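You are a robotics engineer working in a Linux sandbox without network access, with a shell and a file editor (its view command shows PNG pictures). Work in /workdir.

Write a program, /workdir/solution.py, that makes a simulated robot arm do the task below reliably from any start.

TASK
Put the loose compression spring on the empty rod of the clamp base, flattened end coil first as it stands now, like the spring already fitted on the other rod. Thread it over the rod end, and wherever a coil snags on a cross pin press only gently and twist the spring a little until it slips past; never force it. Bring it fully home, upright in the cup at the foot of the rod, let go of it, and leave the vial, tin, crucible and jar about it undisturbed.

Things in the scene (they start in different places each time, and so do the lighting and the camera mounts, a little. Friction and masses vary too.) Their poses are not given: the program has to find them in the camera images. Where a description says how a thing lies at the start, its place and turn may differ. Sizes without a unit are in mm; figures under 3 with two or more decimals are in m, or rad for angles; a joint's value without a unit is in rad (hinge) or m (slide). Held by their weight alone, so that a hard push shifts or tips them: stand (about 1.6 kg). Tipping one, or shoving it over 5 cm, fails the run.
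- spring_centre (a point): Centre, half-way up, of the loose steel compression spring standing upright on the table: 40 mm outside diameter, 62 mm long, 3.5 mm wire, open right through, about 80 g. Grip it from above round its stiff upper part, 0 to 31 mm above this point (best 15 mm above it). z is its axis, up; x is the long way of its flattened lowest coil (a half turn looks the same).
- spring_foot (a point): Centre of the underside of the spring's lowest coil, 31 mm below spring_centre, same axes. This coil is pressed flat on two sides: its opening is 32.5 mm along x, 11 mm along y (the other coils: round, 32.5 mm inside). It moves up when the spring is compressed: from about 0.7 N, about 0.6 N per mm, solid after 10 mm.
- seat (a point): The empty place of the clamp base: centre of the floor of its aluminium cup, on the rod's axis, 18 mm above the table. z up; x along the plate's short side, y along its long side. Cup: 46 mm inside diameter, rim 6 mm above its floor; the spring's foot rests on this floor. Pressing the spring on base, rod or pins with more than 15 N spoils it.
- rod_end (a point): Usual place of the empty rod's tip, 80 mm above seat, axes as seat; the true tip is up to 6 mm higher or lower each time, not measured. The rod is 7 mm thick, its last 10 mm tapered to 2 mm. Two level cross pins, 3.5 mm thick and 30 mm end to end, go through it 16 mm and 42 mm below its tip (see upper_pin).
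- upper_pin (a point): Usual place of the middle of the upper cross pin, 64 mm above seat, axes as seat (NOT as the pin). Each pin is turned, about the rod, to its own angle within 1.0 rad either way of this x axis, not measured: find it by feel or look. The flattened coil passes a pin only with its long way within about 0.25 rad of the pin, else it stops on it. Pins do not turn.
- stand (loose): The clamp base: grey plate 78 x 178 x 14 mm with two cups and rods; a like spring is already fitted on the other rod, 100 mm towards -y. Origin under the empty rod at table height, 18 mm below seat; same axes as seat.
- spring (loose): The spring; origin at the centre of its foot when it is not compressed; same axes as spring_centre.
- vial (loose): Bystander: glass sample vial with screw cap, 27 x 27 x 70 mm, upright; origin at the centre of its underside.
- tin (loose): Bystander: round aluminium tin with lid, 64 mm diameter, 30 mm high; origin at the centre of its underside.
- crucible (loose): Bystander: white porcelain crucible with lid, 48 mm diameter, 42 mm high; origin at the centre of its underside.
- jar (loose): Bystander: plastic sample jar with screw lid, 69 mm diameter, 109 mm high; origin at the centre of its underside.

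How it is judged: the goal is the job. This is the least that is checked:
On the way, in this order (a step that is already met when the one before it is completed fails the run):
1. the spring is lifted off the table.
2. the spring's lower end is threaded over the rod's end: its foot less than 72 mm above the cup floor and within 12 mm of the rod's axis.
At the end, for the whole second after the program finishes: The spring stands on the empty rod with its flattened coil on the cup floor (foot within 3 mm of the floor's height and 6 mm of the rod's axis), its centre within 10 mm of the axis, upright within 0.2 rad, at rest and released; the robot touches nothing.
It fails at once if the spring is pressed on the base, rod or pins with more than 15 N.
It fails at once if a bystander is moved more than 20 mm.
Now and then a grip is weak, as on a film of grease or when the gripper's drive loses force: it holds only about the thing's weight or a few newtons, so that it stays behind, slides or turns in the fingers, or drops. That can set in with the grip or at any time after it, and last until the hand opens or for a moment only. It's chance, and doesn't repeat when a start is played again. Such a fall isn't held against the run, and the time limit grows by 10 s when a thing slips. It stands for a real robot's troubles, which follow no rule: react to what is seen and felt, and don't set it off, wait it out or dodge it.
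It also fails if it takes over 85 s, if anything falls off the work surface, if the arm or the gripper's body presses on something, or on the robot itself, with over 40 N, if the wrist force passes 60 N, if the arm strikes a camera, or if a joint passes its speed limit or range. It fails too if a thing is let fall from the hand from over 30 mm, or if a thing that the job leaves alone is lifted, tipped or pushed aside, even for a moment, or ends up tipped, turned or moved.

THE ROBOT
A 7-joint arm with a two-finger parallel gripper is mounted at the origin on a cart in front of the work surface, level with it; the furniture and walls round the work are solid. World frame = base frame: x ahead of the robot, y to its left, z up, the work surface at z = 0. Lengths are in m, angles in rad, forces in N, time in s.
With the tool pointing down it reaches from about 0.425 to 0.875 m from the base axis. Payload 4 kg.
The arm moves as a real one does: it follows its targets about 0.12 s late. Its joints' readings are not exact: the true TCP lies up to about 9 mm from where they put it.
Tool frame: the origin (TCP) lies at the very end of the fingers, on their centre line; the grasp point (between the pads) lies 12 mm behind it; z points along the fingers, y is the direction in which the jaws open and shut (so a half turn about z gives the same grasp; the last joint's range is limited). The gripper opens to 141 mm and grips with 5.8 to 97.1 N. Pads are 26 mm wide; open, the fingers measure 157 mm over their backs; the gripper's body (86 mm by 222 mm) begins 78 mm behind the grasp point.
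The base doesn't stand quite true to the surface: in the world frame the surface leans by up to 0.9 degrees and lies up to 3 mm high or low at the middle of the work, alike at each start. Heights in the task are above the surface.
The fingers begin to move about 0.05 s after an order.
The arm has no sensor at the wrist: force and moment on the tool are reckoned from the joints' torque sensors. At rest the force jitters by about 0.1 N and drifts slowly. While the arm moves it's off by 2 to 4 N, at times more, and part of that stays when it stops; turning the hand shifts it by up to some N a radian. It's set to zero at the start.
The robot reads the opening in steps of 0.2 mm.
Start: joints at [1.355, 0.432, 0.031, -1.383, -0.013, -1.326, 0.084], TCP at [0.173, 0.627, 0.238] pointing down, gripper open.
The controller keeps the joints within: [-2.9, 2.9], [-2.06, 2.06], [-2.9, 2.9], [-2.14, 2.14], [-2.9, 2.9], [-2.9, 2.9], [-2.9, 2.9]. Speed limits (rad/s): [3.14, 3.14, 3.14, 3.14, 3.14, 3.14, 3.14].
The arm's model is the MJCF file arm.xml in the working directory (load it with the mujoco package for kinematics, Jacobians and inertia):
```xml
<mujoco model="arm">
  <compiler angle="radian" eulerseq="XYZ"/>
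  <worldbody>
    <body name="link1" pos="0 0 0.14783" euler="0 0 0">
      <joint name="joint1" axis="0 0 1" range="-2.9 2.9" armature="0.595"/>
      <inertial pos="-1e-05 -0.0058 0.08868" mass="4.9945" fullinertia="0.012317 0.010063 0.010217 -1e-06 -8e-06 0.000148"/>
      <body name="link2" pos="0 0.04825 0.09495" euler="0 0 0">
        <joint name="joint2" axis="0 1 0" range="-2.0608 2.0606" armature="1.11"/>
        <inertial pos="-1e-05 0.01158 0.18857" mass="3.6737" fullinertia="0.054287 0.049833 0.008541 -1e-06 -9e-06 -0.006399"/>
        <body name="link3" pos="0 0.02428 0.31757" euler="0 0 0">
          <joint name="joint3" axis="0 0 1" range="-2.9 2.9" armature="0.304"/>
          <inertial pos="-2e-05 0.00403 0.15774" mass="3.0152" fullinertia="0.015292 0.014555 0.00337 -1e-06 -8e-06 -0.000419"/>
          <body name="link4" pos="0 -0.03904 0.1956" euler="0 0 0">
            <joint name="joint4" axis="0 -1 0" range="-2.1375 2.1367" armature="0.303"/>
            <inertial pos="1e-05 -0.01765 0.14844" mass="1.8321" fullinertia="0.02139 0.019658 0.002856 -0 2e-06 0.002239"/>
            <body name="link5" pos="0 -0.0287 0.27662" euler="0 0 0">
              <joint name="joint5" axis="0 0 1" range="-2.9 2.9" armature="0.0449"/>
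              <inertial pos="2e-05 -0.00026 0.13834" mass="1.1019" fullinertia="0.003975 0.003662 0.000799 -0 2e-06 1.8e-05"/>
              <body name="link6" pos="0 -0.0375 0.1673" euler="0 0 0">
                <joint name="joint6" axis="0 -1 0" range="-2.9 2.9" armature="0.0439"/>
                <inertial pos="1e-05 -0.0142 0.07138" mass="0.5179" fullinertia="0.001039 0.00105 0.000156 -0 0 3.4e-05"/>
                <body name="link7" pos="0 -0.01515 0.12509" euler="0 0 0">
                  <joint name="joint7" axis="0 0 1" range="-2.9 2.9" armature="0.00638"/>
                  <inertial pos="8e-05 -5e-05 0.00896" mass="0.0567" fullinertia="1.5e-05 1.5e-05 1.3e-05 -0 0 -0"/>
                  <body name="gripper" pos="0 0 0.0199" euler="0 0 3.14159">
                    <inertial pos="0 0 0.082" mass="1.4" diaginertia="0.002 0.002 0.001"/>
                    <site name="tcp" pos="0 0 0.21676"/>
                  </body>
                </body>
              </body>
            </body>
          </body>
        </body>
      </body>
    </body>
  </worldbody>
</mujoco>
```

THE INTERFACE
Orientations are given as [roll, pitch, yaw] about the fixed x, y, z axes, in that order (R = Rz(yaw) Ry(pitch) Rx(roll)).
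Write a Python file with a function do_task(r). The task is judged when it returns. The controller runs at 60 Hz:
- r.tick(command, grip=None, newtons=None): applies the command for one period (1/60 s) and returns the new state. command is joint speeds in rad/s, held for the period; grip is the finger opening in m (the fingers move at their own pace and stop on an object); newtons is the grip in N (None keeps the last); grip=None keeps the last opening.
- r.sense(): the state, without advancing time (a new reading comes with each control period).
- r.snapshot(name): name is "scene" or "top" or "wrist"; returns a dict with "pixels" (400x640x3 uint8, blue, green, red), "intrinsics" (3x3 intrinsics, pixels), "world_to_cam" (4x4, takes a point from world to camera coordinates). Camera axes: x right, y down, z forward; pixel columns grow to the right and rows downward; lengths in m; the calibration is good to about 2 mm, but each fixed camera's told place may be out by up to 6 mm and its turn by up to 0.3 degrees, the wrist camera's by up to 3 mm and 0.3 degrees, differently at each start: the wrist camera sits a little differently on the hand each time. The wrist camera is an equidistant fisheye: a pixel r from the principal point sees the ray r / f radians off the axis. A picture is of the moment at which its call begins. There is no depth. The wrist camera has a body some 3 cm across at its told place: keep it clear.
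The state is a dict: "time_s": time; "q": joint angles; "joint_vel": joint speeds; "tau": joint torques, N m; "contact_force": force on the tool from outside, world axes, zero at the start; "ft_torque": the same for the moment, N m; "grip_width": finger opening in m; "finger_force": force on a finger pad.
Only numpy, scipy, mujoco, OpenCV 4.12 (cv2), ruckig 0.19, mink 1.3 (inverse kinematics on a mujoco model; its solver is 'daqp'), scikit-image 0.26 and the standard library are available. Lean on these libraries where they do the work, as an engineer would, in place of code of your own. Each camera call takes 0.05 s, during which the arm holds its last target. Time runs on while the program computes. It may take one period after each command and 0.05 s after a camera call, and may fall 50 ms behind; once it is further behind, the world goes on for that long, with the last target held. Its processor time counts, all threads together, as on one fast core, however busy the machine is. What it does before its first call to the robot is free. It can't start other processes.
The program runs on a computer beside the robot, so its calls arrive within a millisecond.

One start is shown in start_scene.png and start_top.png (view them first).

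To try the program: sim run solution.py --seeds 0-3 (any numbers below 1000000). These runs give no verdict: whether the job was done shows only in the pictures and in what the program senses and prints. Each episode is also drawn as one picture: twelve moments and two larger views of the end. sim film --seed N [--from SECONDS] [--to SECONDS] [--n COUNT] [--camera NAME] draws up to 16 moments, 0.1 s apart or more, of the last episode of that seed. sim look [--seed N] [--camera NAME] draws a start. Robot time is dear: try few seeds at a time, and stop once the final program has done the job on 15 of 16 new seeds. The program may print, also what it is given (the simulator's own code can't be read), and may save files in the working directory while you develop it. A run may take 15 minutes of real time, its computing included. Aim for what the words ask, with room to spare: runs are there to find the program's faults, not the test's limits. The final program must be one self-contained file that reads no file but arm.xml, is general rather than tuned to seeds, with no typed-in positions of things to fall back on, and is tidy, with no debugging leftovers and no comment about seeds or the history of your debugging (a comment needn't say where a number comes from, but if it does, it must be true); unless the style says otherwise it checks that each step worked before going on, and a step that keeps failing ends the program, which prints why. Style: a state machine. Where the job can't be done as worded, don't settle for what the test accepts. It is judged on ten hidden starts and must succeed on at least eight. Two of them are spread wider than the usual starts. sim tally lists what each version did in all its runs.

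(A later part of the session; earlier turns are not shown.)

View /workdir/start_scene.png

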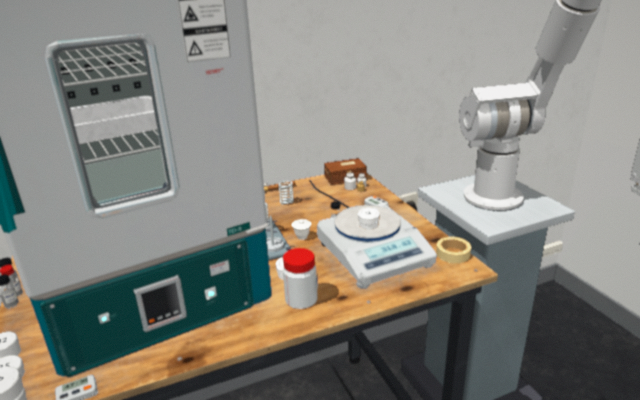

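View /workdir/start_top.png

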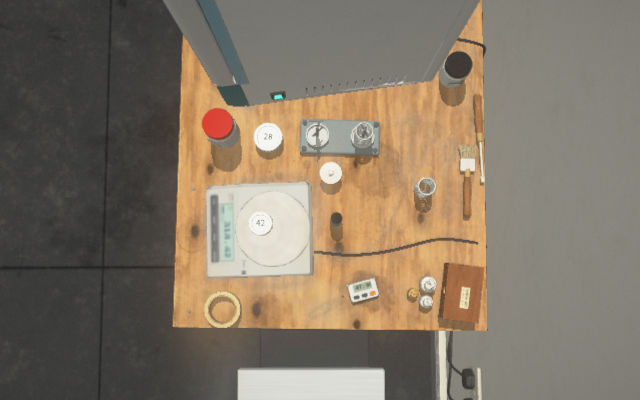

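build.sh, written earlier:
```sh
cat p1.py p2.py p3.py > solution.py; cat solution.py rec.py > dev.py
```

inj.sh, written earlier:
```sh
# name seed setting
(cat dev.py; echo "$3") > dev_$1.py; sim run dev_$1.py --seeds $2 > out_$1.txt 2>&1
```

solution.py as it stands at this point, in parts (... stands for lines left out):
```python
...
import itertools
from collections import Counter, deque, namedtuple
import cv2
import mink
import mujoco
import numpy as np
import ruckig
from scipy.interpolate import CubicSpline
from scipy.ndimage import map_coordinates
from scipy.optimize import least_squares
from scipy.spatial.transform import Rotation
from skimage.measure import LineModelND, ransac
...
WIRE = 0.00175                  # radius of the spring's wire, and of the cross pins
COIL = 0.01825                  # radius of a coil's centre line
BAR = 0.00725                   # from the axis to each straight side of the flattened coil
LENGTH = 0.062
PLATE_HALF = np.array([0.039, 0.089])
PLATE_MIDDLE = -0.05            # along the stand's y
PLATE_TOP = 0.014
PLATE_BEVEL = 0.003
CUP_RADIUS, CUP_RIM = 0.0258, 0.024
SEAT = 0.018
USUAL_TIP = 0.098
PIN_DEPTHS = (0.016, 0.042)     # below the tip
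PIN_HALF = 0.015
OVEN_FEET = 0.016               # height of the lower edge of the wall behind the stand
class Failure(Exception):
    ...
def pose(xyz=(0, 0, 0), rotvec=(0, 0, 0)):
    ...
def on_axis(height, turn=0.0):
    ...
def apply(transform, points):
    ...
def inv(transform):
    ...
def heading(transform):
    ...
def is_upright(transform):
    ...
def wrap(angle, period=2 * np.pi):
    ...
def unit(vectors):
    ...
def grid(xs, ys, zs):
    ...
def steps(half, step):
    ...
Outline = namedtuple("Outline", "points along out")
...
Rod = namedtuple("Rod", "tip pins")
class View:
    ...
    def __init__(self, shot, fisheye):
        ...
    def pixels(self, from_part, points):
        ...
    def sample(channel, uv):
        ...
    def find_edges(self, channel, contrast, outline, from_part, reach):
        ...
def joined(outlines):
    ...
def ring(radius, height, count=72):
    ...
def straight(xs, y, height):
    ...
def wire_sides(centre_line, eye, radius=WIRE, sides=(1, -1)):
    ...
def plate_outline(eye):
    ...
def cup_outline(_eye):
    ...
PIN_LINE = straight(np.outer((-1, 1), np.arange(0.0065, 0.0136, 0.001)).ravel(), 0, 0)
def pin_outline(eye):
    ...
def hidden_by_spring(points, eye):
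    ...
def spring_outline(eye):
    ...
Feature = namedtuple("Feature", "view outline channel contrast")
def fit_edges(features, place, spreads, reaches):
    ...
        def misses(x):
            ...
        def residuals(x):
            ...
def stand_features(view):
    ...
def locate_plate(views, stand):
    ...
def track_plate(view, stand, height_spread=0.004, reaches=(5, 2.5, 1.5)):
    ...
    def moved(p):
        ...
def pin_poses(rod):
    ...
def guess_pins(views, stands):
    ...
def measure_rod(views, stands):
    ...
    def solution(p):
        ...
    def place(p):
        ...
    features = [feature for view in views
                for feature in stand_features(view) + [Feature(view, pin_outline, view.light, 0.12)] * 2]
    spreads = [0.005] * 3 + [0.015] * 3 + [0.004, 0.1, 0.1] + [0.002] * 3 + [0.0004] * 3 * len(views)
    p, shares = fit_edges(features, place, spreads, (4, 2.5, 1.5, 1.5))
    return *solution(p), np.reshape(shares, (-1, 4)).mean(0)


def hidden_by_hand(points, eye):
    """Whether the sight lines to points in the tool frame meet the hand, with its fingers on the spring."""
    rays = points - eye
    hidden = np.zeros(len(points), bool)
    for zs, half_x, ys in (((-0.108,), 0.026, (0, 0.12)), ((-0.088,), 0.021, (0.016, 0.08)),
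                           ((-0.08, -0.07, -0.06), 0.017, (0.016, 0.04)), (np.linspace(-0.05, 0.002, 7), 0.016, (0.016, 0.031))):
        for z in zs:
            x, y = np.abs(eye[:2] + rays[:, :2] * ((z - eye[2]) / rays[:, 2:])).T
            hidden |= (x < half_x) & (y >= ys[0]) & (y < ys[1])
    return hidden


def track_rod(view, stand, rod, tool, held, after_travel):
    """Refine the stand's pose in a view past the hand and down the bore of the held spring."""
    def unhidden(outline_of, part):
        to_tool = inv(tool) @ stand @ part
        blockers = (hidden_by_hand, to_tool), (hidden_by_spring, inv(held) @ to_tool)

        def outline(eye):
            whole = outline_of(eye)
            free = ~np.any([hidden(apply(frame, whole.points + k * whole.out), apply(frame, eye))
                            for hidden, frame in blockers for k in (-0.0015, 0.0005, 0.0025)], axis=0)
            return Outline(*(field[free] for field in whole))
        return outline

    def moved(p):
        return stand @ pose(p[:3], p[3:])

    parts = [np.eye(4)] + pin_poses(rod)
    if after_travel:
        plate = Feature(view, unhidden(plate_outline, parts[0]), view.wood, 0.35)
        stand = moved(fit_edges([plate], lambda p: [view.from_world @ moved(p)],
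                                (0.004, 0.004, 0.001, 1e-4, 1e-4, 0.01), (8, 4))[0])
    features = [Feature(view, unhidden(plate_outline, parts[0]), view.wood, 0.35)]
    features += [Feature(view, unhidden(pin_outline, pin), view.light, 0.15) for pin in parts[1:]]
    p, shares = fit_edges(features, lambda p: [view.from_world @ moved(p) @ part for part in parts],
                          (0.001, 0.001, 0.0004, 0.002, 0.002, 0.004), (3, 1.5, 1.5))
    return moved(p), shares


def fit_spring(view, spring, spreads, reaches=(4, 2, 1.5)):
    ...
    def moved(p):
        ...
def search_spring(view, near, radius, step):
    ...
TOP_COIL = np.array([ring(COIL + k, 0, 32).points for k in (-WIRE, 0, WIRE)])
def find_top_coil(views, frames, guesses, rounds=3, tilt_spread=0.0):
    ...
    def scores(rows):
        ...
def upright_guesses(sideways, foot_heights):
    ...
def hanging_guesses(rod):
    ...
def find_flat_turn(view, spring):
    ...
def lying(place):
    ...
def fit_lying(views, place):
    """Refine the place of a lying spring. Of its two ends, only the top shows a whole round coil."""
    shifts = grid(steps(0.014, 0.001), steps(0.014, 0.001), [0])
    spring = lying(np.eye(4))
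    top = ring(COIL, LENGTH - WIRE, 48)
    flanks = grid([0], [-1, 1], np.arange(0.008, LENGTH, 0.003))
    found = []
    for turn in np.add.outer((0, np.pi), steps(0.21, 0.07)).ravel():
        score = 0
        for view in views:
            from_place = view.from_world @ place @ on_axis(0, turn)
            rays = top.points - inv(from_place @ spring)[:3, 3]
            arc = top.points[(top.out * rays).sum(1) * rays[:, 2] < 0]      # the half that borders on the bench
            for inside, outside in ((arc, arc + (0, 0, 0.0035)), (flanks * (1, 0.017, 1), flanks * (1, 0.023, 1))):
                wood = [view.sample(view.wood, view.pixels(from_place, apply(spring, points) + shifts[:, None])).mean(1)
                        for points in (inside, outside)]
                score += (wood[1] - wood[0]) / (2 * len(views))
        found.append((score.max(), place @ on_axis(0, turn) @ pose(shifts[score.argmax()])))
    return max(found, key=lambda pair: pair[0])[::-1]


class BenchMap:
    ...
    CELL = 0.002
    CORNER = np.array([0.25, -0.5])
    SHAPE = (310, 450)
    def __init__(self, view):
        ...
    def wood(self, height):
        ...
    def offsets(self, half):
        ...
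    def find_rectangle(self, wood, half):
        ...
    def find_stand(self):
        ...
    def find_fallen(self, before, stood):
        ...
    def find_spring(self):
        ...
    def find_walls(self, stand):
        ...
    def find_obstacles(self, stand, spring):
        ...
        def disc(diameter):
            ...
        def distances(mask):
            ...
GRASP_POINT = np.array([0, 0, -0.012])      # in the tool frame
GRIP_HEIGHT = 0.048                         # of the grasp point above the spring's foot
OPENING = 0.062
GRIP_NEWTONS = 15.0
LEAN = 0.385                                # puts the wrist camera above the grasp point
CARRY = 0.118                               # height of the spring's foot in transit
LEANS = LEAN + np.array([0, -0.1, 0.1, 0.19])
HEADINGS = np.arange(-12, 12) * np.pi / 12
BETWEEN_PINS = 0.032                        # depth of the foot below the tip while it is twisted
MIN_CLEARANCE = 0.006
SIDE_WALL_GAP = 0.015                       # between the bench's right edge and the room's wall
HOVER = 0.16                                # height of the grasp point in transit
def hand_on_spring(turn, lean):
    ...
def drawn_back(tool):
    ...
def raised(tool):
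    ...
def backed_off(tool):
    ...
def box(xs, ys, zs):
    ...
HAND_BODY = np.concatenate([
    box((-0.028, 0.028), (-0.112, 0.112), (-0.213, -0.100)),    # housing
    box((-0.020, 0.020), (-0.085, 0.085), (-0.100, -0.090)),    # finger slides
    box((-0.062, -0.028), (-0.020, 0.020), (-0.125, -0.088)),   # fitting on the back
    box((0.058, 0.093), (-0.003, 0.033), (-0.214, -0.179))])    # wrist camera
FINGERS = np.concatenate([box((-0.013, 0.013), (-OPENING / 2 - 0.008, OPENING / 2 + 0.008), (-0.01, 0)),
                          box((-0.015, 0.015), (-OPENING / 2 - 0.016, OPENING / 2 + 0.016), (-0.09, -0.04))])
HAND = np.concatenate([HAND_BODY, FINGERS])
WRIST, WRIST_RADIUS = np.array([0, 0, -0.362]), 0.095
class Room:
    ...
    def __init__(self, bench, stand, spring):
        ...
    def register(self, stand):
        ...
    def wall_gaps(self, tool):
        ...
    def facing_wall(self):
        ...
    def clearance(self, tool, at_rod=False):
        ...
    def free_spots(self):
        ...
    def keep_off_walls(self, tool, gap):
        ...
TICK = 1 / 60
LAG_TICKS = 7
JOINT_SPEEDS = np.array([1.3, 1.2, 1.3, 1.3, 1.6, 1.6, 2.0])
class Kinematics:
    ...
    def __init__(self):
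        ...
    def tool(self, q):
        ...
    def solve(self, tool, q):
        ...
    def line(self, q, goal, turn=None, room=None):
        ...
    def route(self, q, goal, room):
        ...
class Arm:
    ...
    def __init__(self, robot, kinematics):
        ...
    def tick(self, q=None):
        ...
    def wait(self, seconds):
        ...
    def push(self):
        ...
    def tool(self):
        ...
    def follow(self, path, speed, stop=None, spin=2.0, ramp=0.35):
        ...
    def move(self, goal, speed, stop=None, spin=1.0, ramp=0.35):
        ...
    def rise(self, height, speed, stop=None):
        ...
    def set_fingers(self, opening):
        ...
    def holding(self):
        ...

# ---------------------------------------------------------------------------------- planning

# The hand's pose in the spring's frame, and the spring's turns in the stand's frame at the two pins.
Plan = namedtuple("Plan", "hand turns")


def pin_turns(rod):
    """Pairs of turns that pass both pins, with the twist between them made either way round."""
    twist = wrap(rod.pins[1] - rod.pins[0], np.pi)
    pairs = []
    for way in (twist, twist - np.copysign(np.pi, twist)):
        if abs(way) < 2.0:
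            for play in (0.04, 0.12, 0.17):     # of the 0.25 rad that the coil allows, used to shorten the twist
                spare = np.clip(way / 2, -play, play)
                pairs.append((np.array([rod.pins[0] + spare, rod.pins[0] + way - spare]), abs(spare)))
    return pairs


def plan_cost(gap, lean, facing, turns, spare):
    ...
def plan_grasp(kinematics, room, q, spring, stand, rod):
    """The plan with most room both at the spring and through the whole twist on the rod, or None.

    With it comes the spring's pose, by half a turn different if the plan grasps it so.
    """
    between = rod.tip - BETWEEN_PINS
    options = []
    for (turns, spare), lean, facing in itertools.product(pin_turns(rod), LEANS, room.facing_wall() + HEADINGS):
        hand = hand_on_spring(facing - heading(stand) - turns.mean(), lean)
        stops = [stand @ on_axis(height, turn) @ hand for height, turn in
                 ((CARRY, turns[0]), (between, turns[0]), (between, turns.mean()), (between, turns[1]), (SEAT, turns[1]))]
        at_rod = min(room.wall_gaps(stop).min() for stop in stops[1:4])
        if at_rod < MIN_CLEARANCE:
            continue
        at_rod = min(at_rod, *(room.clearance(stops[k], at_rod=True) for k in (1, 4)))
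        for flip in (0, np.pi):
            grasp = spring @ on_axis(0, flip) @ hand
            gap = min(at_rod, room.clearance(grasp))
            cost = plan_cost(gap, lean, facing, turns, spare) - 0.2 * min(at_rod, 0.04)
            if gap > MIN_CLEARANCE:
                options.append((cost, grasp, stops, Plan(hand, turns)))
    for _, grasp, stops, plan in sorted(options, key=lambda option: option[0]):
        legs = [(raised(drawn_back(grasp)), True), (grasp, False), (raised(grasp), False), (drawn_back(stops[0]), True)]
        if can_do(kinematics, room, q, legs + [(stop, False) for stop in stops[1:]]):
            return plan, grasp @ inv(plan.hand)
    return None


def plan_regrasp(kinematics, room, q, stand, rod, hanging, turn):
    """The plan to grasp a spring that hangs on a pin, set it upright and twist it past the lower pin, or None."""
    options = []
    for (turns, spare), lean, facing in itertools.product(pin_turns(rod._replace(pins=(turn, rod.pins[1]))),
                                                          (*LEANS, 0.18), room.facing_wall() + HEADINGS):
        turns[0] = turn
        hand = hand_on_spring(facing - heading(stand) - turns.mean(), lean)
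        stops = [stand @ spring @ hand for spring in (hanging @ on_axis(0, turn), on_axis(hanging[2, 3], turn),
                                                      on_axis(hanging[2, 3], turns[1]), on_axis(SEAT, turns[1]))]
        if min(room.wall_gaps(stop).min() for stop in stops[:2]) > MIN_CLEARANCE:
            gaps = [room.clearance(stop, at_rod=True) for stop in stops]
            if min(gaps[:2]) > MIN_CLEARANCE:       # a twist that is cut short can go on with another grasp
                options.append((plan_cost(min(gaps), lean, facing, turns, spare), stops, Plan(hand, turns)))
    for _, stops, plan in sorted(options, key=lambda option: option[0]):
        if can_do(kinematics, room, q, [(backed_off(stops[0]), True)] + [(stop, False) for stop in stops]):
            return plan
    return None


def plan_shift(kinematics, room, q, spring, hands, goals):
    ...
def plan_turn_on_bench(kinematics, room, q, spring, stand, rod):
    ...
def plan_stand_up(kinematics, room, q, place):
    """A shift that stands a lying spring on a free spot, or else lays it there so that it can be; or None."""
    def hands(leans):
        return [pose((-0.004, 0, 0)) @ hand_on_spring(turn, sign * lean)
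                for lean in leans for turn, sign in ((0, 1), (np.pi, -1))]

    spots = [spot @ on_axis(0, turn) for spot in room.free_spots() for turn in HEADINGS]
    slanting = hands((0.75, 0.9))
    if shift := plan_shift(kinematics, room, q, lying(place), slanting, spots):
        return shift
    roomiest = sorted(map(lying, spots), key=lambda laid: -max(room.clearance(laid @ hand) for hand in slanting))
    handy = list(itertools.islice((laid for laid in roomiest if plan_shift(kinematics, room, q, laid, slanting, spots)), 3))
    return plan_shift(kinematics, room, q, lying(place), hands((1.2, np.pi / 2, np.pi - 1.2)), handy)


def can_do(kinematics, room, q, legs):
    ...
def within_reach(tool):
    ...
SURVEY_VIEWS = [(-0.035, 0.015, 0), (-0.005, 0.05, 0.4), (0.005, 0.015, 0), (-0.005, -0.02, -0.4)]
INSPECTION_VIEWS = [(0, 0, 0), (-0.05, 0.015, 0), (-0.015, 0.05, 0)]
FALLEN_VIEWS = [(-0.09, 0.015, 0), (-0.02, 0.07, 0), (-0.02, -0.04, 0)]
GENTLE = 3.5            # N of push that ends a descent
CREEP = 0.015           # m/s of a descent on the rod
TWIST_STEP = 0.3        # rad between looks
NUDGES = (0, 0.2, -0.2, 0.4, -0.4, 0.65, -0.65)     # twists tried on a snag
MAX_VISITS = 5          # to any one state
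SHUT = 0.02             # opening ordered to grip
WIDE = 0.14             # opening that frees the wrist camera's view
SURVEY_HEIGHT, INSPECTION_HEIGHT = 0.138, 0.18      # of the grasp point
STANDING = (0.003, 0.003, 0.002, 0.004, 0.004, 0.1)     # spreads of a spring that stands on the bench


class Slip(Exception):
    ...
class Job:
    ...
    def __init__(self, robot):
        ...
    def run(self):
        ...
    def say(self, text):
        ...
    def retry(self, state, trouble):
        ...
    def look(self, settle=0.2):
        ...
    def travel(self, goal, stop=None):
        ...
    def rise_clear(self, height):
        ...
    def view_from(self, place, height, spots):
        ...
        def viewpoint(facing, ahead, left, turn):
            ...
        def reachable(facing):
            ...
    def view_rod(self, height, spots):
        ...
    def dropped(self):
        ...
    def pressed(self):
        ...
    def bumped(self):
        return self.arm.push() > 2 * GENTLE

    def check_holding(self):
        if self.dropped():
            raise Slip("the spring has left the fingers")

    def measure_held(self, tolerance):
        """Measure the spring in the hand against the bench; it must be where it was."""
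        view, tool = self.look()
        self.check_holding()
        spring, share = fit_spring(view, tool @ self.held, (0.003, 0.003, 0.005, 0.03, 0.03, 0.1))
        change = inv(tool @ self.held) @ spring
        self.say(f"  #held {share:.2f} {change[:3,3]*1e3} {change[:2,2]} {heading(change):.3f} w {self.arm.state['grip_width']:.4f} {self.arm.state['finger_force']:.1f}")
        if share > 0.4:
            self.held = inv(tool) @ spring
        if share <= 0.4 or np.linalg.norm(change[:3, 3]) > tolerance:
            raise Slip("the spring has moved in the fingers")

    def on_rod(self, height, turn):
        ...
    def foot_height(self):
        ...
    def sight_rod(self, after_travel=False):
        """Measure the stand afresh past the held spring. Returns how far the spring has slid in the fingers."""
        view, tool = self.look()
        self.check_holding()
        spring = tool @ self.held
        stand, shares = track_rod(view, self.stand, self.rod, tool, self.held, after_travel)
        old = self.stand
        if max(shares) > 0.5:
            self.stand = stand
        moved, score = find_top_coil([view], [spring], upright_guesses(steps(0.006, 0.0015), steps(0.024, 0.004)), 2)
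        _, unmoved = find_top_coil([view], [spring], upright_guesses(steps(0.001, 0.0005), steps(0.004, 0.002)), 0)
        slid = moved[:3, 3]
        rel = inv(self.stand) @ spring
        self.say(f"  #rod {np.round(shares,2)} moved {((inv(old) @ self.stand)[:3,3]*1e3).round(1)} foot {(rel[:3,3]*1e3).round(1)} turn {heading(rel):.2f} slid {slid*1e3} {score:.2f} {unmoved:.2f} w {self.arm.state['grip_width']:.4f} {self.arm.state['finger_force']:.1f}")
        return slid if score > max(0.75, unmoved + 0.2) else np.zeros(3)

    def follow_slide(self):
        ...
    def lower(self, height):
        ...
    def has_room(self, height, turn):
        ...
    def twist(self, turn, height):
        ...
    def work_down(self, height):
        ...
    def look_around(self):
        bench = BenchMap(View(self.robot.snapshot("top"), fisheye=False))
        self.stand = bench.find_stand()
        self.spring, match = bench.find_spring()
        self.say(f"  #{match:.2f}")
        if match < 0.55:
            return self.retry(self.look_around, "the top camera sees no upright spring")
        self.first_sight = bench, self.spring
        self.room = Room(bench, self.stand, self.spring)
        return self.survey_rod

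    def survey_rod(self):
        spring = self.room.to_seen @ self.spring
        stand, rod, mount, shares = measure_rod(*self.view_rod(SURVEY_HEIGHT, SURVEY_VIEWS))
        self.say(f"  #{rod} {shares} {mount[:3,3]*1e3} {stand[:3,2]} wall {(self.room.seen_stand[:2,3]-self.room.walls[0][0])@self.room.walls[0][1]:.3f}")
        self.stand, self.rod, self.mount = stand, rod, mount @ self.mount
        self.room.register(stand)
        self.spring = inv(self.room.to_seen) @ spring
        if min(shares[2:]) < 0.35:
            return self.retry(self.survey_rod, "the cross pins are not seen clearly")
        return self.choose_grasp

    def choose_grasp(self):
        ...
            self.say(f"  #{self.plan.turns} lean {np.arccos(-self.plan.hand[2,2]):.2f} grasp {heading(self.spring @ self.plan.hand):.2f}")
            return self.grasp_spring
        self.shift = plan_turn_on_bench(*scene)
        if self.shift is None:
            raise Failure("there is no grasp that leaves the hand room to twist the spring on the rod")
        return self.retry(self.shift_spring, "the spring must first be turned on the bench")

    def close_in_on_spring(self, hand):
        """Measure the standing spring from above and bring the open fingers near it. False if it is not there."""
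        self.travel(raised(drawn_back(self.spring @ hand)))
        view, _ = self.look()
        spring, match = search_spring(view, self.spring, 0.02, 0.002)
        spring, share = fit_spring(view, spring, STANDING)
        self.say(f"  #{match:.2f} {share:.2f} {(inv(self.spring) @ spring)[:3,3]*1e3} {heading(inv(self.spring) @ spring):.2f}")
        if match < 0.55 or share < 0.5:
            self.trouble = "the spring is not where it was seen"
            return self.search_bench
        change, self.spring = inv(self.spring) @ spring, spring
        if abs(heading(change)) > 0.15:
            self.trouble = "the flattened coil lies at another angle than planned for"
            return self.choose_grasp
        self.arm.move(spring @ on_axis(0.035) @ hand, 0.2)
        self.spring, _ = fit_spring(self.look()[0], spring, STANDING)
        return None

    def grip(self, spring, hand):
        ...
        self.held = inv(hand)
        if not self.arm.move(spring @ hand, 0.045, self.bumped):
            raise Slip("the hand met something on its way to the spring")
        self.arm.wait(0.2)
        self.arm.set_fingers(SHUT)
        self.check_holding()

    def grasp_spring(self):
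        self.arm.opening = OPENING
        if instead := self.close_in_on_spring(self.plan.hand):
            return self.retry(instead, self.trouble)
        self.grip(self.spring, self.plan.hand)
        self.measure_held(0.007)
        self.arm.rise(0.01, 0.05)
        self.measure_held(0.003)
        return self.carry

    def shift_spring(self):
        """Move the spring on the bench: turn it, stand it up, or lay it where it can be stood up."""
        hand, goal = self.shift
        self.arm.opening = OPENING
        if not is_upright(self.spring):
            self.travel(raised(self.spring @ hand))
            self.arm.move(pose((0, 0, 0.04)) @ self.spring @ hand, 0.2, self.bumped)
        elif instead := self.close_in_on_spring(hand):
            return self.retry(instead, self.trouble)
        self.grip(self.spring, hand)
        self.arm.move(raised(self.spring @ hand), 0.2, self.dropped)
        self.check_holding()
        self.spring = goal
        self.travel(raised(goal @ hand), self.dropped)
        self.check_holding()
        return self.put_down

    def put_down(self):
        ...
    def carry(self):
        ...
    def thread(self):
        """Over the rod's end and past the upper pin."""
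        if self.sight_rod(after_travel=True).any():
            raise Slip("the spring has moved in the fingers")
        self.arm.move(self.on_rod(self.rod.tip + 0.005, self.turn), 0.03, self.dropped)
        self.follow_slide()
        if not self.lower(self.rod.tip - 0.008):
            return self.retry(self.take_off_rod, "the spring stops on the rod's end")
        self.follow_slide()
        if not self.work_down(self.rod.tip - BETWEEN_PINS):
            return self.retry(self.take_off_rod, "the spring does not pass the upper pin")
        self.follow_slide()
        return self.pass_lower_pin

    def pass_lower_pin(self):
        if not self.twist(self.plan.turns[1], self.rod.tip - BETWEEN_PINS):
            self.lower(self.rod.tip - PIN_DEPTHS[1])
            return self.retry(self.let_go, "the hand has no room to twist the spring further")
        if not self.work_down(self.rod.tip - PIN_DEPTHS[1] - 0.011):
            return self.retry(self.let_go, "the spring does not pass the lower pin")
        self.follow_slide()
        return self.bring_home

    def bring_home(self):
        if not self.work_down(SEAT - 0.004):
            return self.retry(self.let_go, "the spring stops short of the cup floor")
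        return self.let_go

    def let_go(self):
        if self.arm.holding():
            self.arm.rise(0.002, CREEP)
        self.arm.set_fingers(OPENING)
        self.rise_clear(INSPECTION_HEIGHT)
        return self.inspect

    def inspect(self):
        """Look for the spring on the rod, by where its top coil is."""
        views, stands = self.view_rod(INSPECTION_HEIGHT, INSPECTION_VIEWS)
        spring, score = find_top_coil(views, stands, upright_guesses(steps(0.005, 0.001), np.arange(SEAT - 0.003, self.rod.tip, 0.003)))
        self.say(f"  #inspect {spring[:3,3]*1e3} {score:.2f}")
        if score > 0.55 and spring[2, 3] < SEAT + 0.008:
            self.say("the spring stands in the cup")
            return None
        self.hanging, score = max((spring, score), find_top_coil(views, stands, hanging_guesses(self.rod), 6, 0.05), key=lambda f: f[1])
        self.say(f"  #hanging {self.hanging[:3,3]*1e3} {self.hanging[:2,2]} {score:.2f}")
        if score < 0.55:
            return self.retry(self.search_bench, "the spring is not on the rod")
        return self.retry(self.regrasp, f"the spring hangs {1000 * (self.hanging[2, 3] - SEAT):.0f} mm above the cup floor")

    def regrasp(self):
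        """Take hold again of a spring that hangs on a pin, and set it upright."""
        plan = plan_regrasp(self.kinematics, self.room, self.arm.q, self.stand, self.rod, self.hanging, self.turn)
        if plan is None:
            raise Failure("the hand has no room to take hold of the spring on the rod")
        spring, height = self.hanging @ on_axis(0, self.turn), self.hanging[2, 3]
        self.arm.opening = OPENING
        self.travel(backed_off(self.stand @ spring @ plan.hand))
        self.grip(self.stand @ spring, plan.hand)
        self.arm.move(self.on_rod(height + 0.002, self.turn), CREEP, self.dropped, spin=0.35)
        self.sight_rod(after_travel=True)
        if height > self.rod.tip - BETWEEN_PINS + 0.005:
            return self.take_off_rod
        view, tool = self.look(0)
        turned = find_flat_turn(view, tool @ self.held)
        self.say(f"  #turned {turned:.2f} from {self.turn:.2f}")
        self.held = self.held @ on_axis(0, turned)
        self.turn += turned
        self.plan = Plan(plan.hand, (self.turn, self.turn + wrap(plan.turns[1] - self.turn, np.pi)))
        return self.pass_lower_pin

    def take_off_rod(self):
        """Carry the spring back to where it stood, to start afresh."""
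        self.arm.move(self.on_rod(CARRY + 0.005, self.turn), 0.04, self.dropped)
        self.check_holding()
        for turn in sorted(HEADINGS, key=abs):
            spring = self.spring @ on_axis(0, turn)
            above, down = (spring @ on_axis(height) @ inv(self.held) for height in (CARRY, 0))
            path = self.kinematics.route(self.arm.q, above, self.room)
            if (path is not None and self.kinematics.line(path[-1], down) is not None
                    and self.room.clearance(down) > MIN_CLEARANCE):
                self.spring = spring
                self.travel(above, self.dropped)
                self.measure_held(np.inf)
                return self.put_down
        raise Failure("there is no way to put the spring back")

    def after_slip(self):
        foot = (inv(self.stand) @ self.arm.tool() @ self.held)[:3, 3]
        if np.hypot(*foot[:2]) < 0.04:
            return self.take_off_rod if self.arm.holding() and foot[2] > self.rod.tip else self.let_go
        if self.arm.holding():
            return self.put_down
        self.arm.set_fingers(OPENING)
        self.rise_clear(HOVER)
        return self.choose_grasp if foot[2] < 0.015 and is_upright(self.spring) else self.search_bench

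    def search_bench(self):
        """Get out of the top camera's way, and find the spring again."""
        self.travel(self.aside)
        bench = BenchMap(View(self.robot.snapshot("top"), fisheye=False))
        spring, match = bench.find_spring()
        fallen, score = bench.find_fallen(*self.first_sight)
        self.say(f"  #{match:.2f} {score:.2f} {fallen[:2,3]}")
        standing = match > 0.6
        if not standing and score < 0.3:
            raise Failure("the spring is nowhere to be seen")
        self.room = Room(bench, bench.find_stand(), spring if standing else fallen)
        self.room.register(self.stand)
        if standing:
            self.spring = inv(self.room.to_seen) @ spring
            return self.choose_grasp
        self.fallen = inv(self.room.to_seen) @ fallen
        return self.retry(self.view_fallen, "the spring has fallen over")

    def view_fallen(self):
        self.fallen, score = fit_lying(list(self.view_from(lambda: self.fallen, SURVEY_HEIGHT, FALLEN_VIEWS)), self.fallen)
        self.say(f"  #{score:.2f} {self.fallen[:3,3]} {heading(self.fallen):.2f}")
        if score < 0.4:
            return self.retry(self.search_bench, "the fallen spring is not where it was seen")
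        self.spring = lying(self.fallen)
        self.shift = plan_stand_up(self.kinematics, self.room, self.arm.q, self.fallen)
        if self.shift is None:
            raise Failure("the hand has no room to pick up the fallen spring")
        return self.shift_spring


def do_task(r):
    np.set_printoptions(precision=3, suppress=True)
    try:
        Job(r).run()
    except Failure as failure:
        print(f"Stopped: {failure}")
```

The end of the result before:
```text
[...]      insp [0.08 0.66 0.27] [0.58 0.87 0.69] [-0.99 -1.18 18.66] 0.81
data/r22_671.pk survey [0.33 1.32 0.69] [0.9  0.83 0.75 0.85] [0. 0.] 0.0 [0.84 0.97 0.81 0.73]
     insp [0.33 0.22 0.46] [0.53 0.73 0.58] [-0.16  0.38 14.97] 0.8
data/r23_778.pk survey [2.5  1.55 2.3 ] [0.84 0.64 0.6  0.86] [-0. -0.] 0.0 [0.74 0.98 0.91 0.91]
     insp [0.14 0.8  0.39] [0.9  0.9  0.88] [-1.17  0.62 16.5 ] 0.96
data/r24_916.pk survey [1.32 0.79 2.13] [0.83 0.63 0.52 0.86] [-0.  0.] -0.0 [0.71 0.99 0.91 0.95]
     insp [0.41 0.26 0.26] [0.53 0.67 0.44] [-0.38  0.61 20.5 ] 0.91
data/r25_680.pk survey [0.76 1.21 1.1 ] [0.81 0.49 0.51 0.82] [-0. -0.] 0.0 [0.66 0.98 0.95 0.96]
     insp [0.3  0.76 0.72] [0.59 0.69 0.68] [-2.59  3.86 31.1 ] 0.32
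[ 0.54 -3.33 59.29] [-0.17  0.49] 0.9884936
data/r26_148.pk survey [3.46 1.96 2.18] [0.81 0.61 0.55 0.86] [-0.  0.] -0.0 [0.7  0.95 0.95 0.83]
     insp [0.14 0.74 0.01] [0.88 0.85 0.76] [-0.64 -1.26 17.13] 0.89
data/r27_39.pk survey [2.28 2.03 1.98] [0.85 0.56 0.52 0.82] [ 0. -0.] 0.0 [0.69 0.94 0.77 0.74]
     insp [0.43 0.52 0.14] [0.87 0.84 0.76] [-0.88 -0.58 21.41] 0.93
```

```bash
cd /workdir && cp p3.py p3_debug.py && cat > edit2.py <<'EOF'
import re
def sub(f,a,b):
    s=open(f).read(); assert s.count(a)==1,(f,a,s.count(a)); open(f,'w').write(s.replace(a,b))
s=open('p3.py').read()
s=''.join(l for l in s.splitlines(True) if 'self.say(f"  #' not in l and 'set_printoptions' not in l)
open('p3.py','w').write(s)
f='p3.py'
sub(f,'        old = self.stand\n','')
sub(f,'''        slid = moved[:3, 3]
        rel = inv(self.stand) @ spring
        return slid if score''','''        return moved[:3, 3] if score''')
sub(f,'''        moved, score = find_top_coil([view], [spring], upright_guesses(steps(0.006, 0.0015), steps(0.024, 0.004)), 2)
        _, unmoved = find_top_coil([view], [spring], upright_guesses(steps(0.001, 0.0005), steps(0.004, 0.002)), 0)
''','''        far = upright_guesses(steps(0.006, 0.0015), steps(0.024, 0.004))
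        near = upright_guesses(steps(0.001, 0.0005), steps(0.004, 0.002))
        moved, score = find_top_coil([view], [spring], far, rounds=2)
        _, unmoved = find_top_coil([view], [spring], near, rounds=0)
''')
sub(f,'return self.arm.push() > 2 * GENTLE','return abs(self.arm.push()) > 2 * GENTLE')
sub(f,'''        if match < 0.55:
            return self.retry(self.look_around''','''        if match < MATCH:
            return self.retry(self.look_around''')
sub(f,'if match < 0.55 or share < 0.5:','if match < MATCH or share < 0.5:')
sub(f,'standing = match > 0.6','standing = match > MATCH + 0.1 or (match > MATCH and score < 0.3)')
sub(f,'MAX_VISITS = 5 ','MATCH = 0.47            # least correlation of a silhouette that is taken for the spring\nMAX_VISITS = 5 ')
# helper that is not a state goes with the helpers
s=open(f).read()
a=s[s.index('    def close_in_on_spring'):s.index('    def grasp_spring')]
sub(f,a,'')
a=a.replace('''"""Measure the standing spring from above and bring the open fingers near it. False if it is not there."""''','''"""Measure the standing spring from above and bring the open fingers near it.

        Returns None, or the state to go to instead if the spring is not as planned for.
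        """''')
a=a.replace('''            self.trouble = "the spring is not where it was seen"
            return self.search_bench''','''            return self.retry(self.search_bench, "the spring is not where it was seen")''')
a=a.replace('''            self.trouble = "the flattened coil lies at another angle than planned for"
            return self.choose_grasp''','''            return self.retry(self.choose_grasp, "the flattened coil lies at another angle than planned for")''')
sub(f,'    def measure_held(',a+'    def measure_held(')
s=open(f).read().replace('return self.retry(instead, self.trouble)','return instead');open(f,'w').write(s)
sub(f,'''            return self.retry(self.survey_rod, "the cross pins are not seen clearly")
''','''            return self.retry(self.survey_rod, "the cross pins are not seen clearly")
        self.say(f"  tip {1000 * (rod.tip - SEAT):.0f} mm above the cup floor, "
                 f"pins at {rod.pins[0]:.2f} and {rod.pins[1]:.2f} rad")
''')
s=open(f).read()
a=s[s.index('        spring, score = find_top_coil(views, stands, upright'):s.index('    def regrasp')]
sub(f,a,'''        upright = upright_guesses(steps(0.005, 0.001), np.arange(SEAT - 0.003, self.rod.tip, 0.003))
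        spring, score = find_top_coil(views, stands, upright)
        if score > 0.55 and spring[2, 3] < SEAT + 0.005:
            self.say("done: the spring stands in the cup")
            return None
        leaning = find_top_coil(views, stands, hanging_guesses(self.rod), rounds=6, tilt_spread=0.05)
        self.hanging, score = max((spring, score), leaning, key=lambda found: found[1])
        if score < 0.55:
            return self.retry(self.search_bench, "the spring is not on the rod")
        height = self.hanging[2, 3] - SEAT
        return self.retry(self.regrasp, f"the spring hangs {1000 * height:.0f} mm above the cup floor")

''')
sub(f,'''        """Take hold again of a spring that hangs on a pin, and set it upright."""
        plan = plan_regrasp(self.kinematics, self.room, self.arm.q, self.stand, self.rod, self.hanging, self.turn)
        if plan is None:
            raise Failure("the hand has no room to take hold of the spring on the rod")
        spring, height = self.hanging @ on_axis(0, self.turn), self.hanging[2, 3]
''','''        """Take hold again of a spring that hangs on the rod, and set it upright."""
        spring, height = self.hanging @ on_axis(0, self.turn), self.hanging[2, 3]
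        past_pins = height < self.rod.tip - PIN_DEPTHS[1] - 0.011
        turns = self.turn, self.turn if past_pins else self.rod.pins[1]
        plan = plan_regrasp(self.kinematics, self.room, self.arm.q, self.stand, self.hanging, turns)
        if plan is None:
            raise Failure("the hand has no room to take hold of the spring on the rod")
''')
sub(f,'''        self.sight_rod(after_travel=True)
        if height >''','''        self.sight_rod(after_travel=True)
        if past_pins:
            return self.bring_home
        if height >''')
sub(f,'''        self.arm.move(self.on_rod(CARRY + 0.005, self.turn), 0.04, self.dropped)
        self.check_holding()
''','''        if not self.arm.move(self.on_rod(CARRY + 0.01, self.turn), 0.03, self.bumped):
            return self.retry(self.rest_on_rod, "the spring is caught on the rod")
        self.check_holding()
''')
sub(f,'''            return self.take_off_rod if self.arm.holding() and foot[2] > self.rod.tip else self.let_go
''','''            if not self.arm.holding():
                return self.let_go
            return self.take_off_rod if foot[2] > self.rod.tip else self.rest_on_rod
''')
sub(f,'''    def let_go(self):''','''    def rest_on_rod(self):
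        """Lower the spring until something bears it, so that it can be let go and grasped anew."""
        self.lower(SEAT)
        return self.let_go

    def let_go(self):''')
sub(f,'''            self.lower(self.rod.tip - PIN_DEPTHS[1])
            return self.retry(self.let_go, "the hand has no room''','''            return self.retry(self.rest_on_rod, "the hand has no room''')
sub(f,'''        self.fallen, score = fit_lying(list(self.view_from(lambda: self.fallen, SURVEY_HEIGHT, FALLEN_VIEWS)), self.fallen)
''','''        views = list(self.view_from(lambda: self.fallen, SURVEY_HEIGHT, FALLEN_VIEWS))
        self.fallen, score = fit_lying(views, self.fallen)
''')
sub(f,'''    def after_slip(self):
''','''    def after_slip(self):
        """Choose the way back into the job by where the hand is and whether the spring is still in it."""
''')
f='p2.py'
sub(f,'''def pin_turns(rod):
    """Pairs of turns that pass both pins, with the twist between them made either way round."""
    twist = wrap(rod.pins[1] - rod.pins[0], np.pi)''','''def pin_turns(upper, lower):
    """Pairs of turns that pass pins at these angles, with the twist between them made either way round."""
    twist = wrap(lower - upper, np.pi)''')
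sub(f,'np.array([rod.pins[0] + spare, rod.pins[0] + way - spare])','np.array([upper + spare, upper + way - spare])')
sub(f,'itertools.product(pin_turns(rod), LEANS, room.facing_wall() + HEADINGS):','itertools.product(pin_turns(*rod.pins), LEANS, facings):')
sub(f,'''    between = rod.tip - BETWEEN_PINS
''','''    between = rod.tip - BETWEEN_PINS
    facings = room.facing_wall() + HEADINGS
''')
sub(f,'''        stops = [stand @ on_axis(height, turn) @ hand for height, turn in
                 ((CARRY, turns[0]), (between, turns[0]), (between, turns.mean()), (between, turns[1]), (SEAT, turns[1]))]
''','''        way = (CARRY, turns[0]), (between, turns[0]), (between, turns.mean()), (between, turns[1]), (SEAT, turns[1])
        stops = [stand @ on_axis(height, turn) @ hand for height, turn in way]
''')
sub(f,'''        legs = [(raised(drawn_back(grasp)), True), (grasp, False), (raised(grasp), False), (drawn_back(stops[0]), True)]
''','''        legs = [(raised(drawn_back(grasp)), True), (grasp, False), (raised(grasp), False),
                (drawn_back(stops[0]), True)]
''')
sub(f,'''def plan_regrasp(kinematics, room, q, stand, rod, hanging, turn):
    """The plan to grasp a spring that hangs on a pin, set it upright and twist it past the lower pin, or None."""
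    options = []
    for (turns, spare), lean, facing in itertools.product(pin_turns(rod._replace(pins=(turn, rod.pins[1]))),
                                                          (*LEANS, 0.18), room.facing_wall() + HEADINGS):
        turns[0] = turn
''','''def plan_regrasp(kinematics, room, q, stand, hanging, twist):
    """The plan to grasp a spring that hangs on the rod, set it upright and twist it (from, to), or None."""
    facings = room.facing_wall() + HEADINGS
    options = []
    for (turns, spare), lean, facing in itertools.product(pin_turns(*twist), (*LEANS, 0.18), facings):
        turns[0] = twist[0]
''')
sub(f,'''        stops = [stand @ spring @ hand for spring in (hanging @ on_axis(0, turn), on_axis(hanging[2, 3], turn),
                                                      on_axis(hanging[2, 3], turns[1]), on_axis(SEAT, turns[1]))]
''','''        way = (hanging @ on_axis(0, turns[0]), on_axis(hanging[2, 3], turns[0]),
               on_axis(hanging[2, 3], turns[1]), on_axis(SEAT, turns[1]))
        stops = [stand @ spring @ hand for spring in way]
''')
sub(f,'''    handy = list(itertools.islice((laid for laid in roomiest if plan_shift(kinematics, room, q, laid, slanting, spots)), 3))
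    return plan_shift(kinematics, room, q, lying(place), hands((1.2, np.pi / 2, np.pi - 1.2)), handy)''','''    handy = (laid for laid in roomiest if plan_shift(kinematics, room, q, laid, slanting, spots))
    steep = hands((1.2, np.pi / 2, np.pi - 1.2))
    return plan_shift(kinematics, room, q, lying(place), steep, list(itertools.islice(handy, 3)))''')
f='p1.py'
s=open(f).read()
a=s[s.index('def hidden_by_hand'):s.index('def track_rod')]
sub(f,a,'''# Sections through the hand with its fingers on the spring: z, half width along x, and the span of |y|.
HAND_SECTIONS = [(-0.108, 0.026, 0, 0.12), (-0.088, 0.021, 0.016, 0.08),
                 *((z, 0.017, 0.016, 0.04) for z in (-0.08, -0.07, -0.06)),
                 *((z, 0.016, 0.016, 0.031) for z in np.linspace(-0.05, 0.002, 7))]


def hidden_by_hand(points, eye):
    """Whether the sight lines to points in the tool frame meet the hand."""
    rays = points - eye
    hidden = np.zeros(len(points), bool)
    for z, half_x, inner, outer in HAND_SECTIONS:
        x, y = np.abs(eye[:2] + rays[:, :2] * ((z - eye[2]) / rays[:, 2:])).T
        hidden |= (x < half_x) & (y >= inner) & (y < outer)
    return hidden


''')
sub(f,'''            for inside, outside in ((arc, arc + (0, 0, 0.0035)), (flanks * (1, 0.017, 1), flanks * (1, 0.023, 1))):
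                wood = [view.sample(view.wood, view.pixels(from_place, apply(spring, points) + shifts[:, None])).mean(1)
                        for points in (inside, outside)]
                score += (wood[1] - wood[0]) / (2 * len(views))
''','''            for points, sign in ((arc, -1), (arc + (0, 0, 0.0035), 1),
                                 (flanks * (1, 0.017, 1), -1), (flanks * (1, 0.023, 1), 1)):
                uv = view.pixels(from_place, apply(spring, points) + shifts[:, None])
                score += sign * view.sample(view.wood, uv).mean(1) / (2 * len(views))
''')
EOF
python edit2.py && sh build.sh && awk 'length>118{print FILENAME":"FNR": "length}' solution.py; python -m pyflakes solution.py 2>&1 | head; python -c "import solution"; grep -n "#" solution.py | grep -i -E "seed|debug|todo"
```

```bash
cd /workdir && python - <<'EOF'
def sub(f,a,b):
    s=open(f).read(); assert s.count(a)==1,(f,a,s.count(a)); open(f,'w').write(s.replace(a,b))
sub('p3.py','''        return abs(self.arm.push()) > 2 * GENTLE
''','''        return self.arm.push() > 2 * GENTLE

    def caught(self):
        return self.dropped() or self.arm.push() < -2 * GENTLE
''')
sub('p3.py','''        if not self.arm.move(self.on_rod(CARRY + 0.01, self.turn), 0.03, self.bumped):
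            return self.retry(self.rest_on_rod, "the spring is caught on the rod")
        self.check_holding()
''','''        free = self.arm.move(self.on_rod(CARRY + 0.01, self.turn), 0.03, self.caught)
        self.check_holding()
        if not free:
            return self.retry(self.rest_on_rod, "the spring is caught on the rod")
''')
EOF
sh build.sh; sh inj.sh F 200 "INJ=('carry',2.3,0.05,0.0405)"; cat out_F.txt
```

```text
seed 200: ran (19.83 s, 0.87 s of it while the program computed)
  peaks (forces smoothed over 0.04 s; joint_speed as a share of its limit): {'wrist_N': 3.27, 'joint_speed': 0.66}
  printed:
      0.0 s  look around
      0.0 s  survey rod
      6.2 s    tip 83 mm above the cup floor, pins at 0.09 and 0.07 rad
      6.2 s  choose grasp
      6.2 s  grasp spring
     12.0 s  carry
     14.3 s  thread
     14.5 s    the spring has left the fingers
     14.5 s  after slip
     14.5 s  let go
     15.8 s  inspect
     18.2 s  done: the spring stands in the cup
    /workdir/data/r28_51.pk
seed 200 drawn, picture: /workdir/pics/film_31_200.png
1 run
```

View /workdir/pics/film_31_200.png

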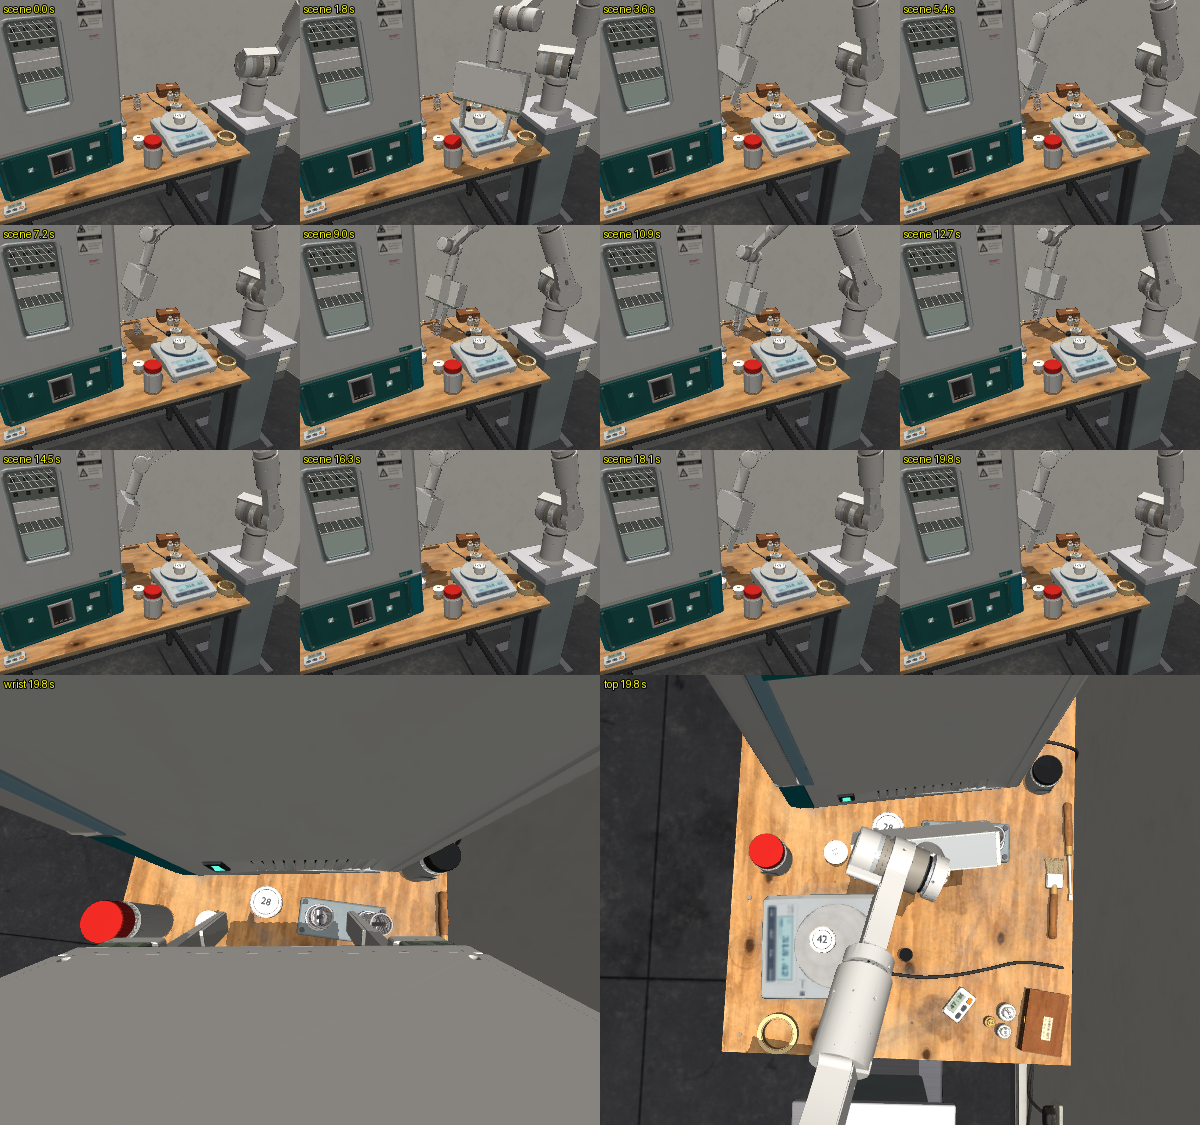

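```bash
cd /workdir && sh inj.sh G 201 "
_sr=Job.sight_rod
def _f(self,after_travel=False):
    r=_sr(self,after_travel)
    if after_travel and 'fake' not in MARK:MARK['fake']=1;return np.array([0,0,-.005])
    return r
Job.sight_rod=_f
_ft=find_top_coil
def find_top_coil(views,*a,**k):
    s,c=_ft(views,*a,**k)
    if len(views)>1 and 'regrasp' not in MARK and not k:s=s@on_axis(.008);c=2
    return s,c
"; cat out_G.txt
```

```text
seed 201: ran (73.68 s, 2.92 s of it while the program computed)
  peaks (forces smoothed over 0.04 s; joint_speed as a share of its limit): {'wrist_N': 4.22, 'joint_speed': 0.66}
  printed:
      0.0 s  look around
      0.0 s  survey rod
      6.2 s    tip 83 mm above the cup floor, pins at 0.04 and -0.69 rad
      6.2 s  choose grasp
      6.2 s  grasp spring
     13.2 s  carry
     15.9 s  thread
     16.1 s    the spring has moved in the fingers
     16.1 s  after slip
     16.1 s  take off rod
     18.5 s  put down
     23.2 s  choose grasp
     23.2 s  grasp spring
     28.0 s  carry
     28.7 s    the spring has left the fingers
     28.7 s  after slip
     30.3 s  search bench
     32.6 s  choose grasp
     32.6 s  grasp spring
     40.6 s  carry
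     43.3 s  thread
     48.3 s  pass lower pin
     54.9 s  bring home
     57.6 s  let go
     60.0 s  inspect
     62.1 s    the spring hangs 8 mm above the cup floor
     62.1 s  regrasp
     66.7 s  bring home
     67.7 s  let go
     70.0 s  inspect
     72.1 s  done: the spring stands in the cup
    /workdir/data/r29_230.pk
seed 201 drawn, picture: /workdir/pics/film_32_201.png
1 run
```

```bash
cd /workdir && python - <<'EOF'
import pickle,numpy as np
exec(open('solution.py').read())
K=Kinematics()
np.set_printoptions(precision=2,suppress=True,linewidth=190)
sh,log=pickle.load(open('data/r29_230.pk','rb'))
for q,s,t in log[::4]:
    if 26<s['time_s']<29.2: print(round(s['time_s'],2),round(s['grip_width']*1e3,1),round(s['finger_force'],1),s['contact_force'],K.tool(s['q'])[:3,3]*1e3)
EOF
sim film --seed 201 --from 26.4 --to 29.4 --n 12 --camera wrist
```

```text
26.02 62.1 0.0 [-1.5  -0.38  1.16] [420.51 -84.6   38.83]
26.08 62.1 0.0 [-1.76  0.31  1.88] [420.48 -84.61  36.51]
26.15 62.1 0.0 [-1.71  0.01  1.82] [420.47 -84.61  34.71]
26.22 62.1 0.0 [-1.92 -0.28  2.07] [420.46 -84.62  33.47]
26.28 62.1 0.0 [-1.92  0.4   2.24] [420.48 -84.63  32.77]
26.35 62.1 0.0 [-2.07  0.26  2.38] [420.51 -84.64  32.47]
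26.42 62.1 0.0 [-2.11  0.21  2.25] [420.55 -84.65  32.37]
26.48 62.1 0.0 [-1.89  0.2   2.39] [420.56 -84.65  32.34]
26.55 61.4 0.0 [-2.03  0.11  2.16] [420.57 -84.65  32.34]
26.62 55.2 0.0 [-1.96  0.14  2.31] [420.56 -84.65  32.33]
26.68 46.7 0.0 [-1.95  0.08  2.37] [420.56 -84.65  32.33]
26.75 38.5 15.1 [-2.18 -0.41  2.51] [420.57 -84.62  32.33]
26.82 38.5 15.0 [-2.06  0.01  2.25] [420.55 -84.62  32.33]
26.88 38.5 15.0 [-2.07  0.03  2.26] [420.55 -84.62  32.33]
26.95 38.5 15.0 [-1.9   0.19  2.38] [420.55 -84.61  32.33]
27.02 38.5 15.0 [-1.89  0.09  2.35] [420.56 -84.61  32.33]
27.08 38.5 15.0 [-1.94  0.09  2.4 ] [420.56 -84.62  32.33]
27.2 38.5 15.0 [-1.93  0.08  2.42] [420.56 -84.62  32.33]
27.27 38.5 15.0 [-1.79  0.06  2.44] [420.56 -84.61  32.33]
27.33 38.5 15.0 [-1.79  0.15  2.38] [420.56 -84.61  32.33]
27.4 38.5 15.0 [-1.77  0.1   2.34] [420.56 -84.62  32.33]
27.47 38.5 15.0 [-1.34 -0.21  1.94] [420.43 -84.56  32.4 ]
27.53 38.5 15.0 [-1.91  0.11  0.68] [419.34 -84.13  33.05]
27.6 38.5 15.0 [-1.62  0.23  0.79] [418.61 -83.73  34.82]
27.67 38.5 15.0 [-2.15 -0.04  0.33] [418.16 -83.62  36.88]
27.73 38.5 15.0 [-2.1  -0.49  0.89] [418.65 -83.9   38.84]
27.8 38.5 15.0 [-2.05 -0.02  1.16] [419.24 -84.13  40.27]
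27.87 38.5 15.0 [-2.07 -0.17  1.07] [419.64 -84.28  41.11]
27.93 38.5 15.0 [-1.82 -0.06  1.15] [419.89 -84.4   41.56]
28.0 38.5 8.2 [-1.88  0.27  0.98] [420.07 -84.47  41.81]
28.12 38.5 7.2 [-2.06  0.54  1.31] [420.26 -84.56  42.05]
28.18 38.5 7.2 [-1.88  0.55  1.28] [420.31 -84.59  42.2 ]
28.25 38.5 7.2 [-1.56  0.44  0.92] [420.3  -84.64  42.99]
28.32 38.5 7.2 [-1.62  0.37  0.12] [420.17 -84.74  45.23]
28.38 38.5 7.2 [-1.3  -0.28  0.16] [420.2  -84.91  49.68]
28.45 38.1 7.2 [-1.68  0.71  0.75] [420.42 -85.02  56.55]
28.52 30.4 0.0 [-1.25 -0.05  2.33] [420.79 -85.09  65.93]
28.58 22.6 0.0 [-1.41 -0.28  4.15] [421.62 -85.17  76.48]
28.65 20.7 0.0 [-1.32  1.49  3.05] [422.53 -85.15  82.46]
28.72 20.2 0.0 [-1.98  1.37  1.76] [422.12 -85.11  84.46]
28.83 20.5 0.0 [-0.96  1.55  1.54] [421.46 -84.93  84.98]
28.9 26.7 0.0 [-1.02  1.54  1.79] [421.38 -84.91  85.03]
28.97 35.4 0.0 [-1.04  1.7   1.87] [421.39 -84.76  85.04]
29.03 44.6 0.0 [-1.1   1.65  1.89] [421.39 -84.7   85.03]
29.1 54.0 0.0 [-0.97  1.54  1.82] [421.49 -84.69  85.07]
29.17 60.0 0.0 [-1.14  1.65  1.64] [421.6  -84.71  85.1 ]
picture: /workdir/pics/part_1_201.png
```

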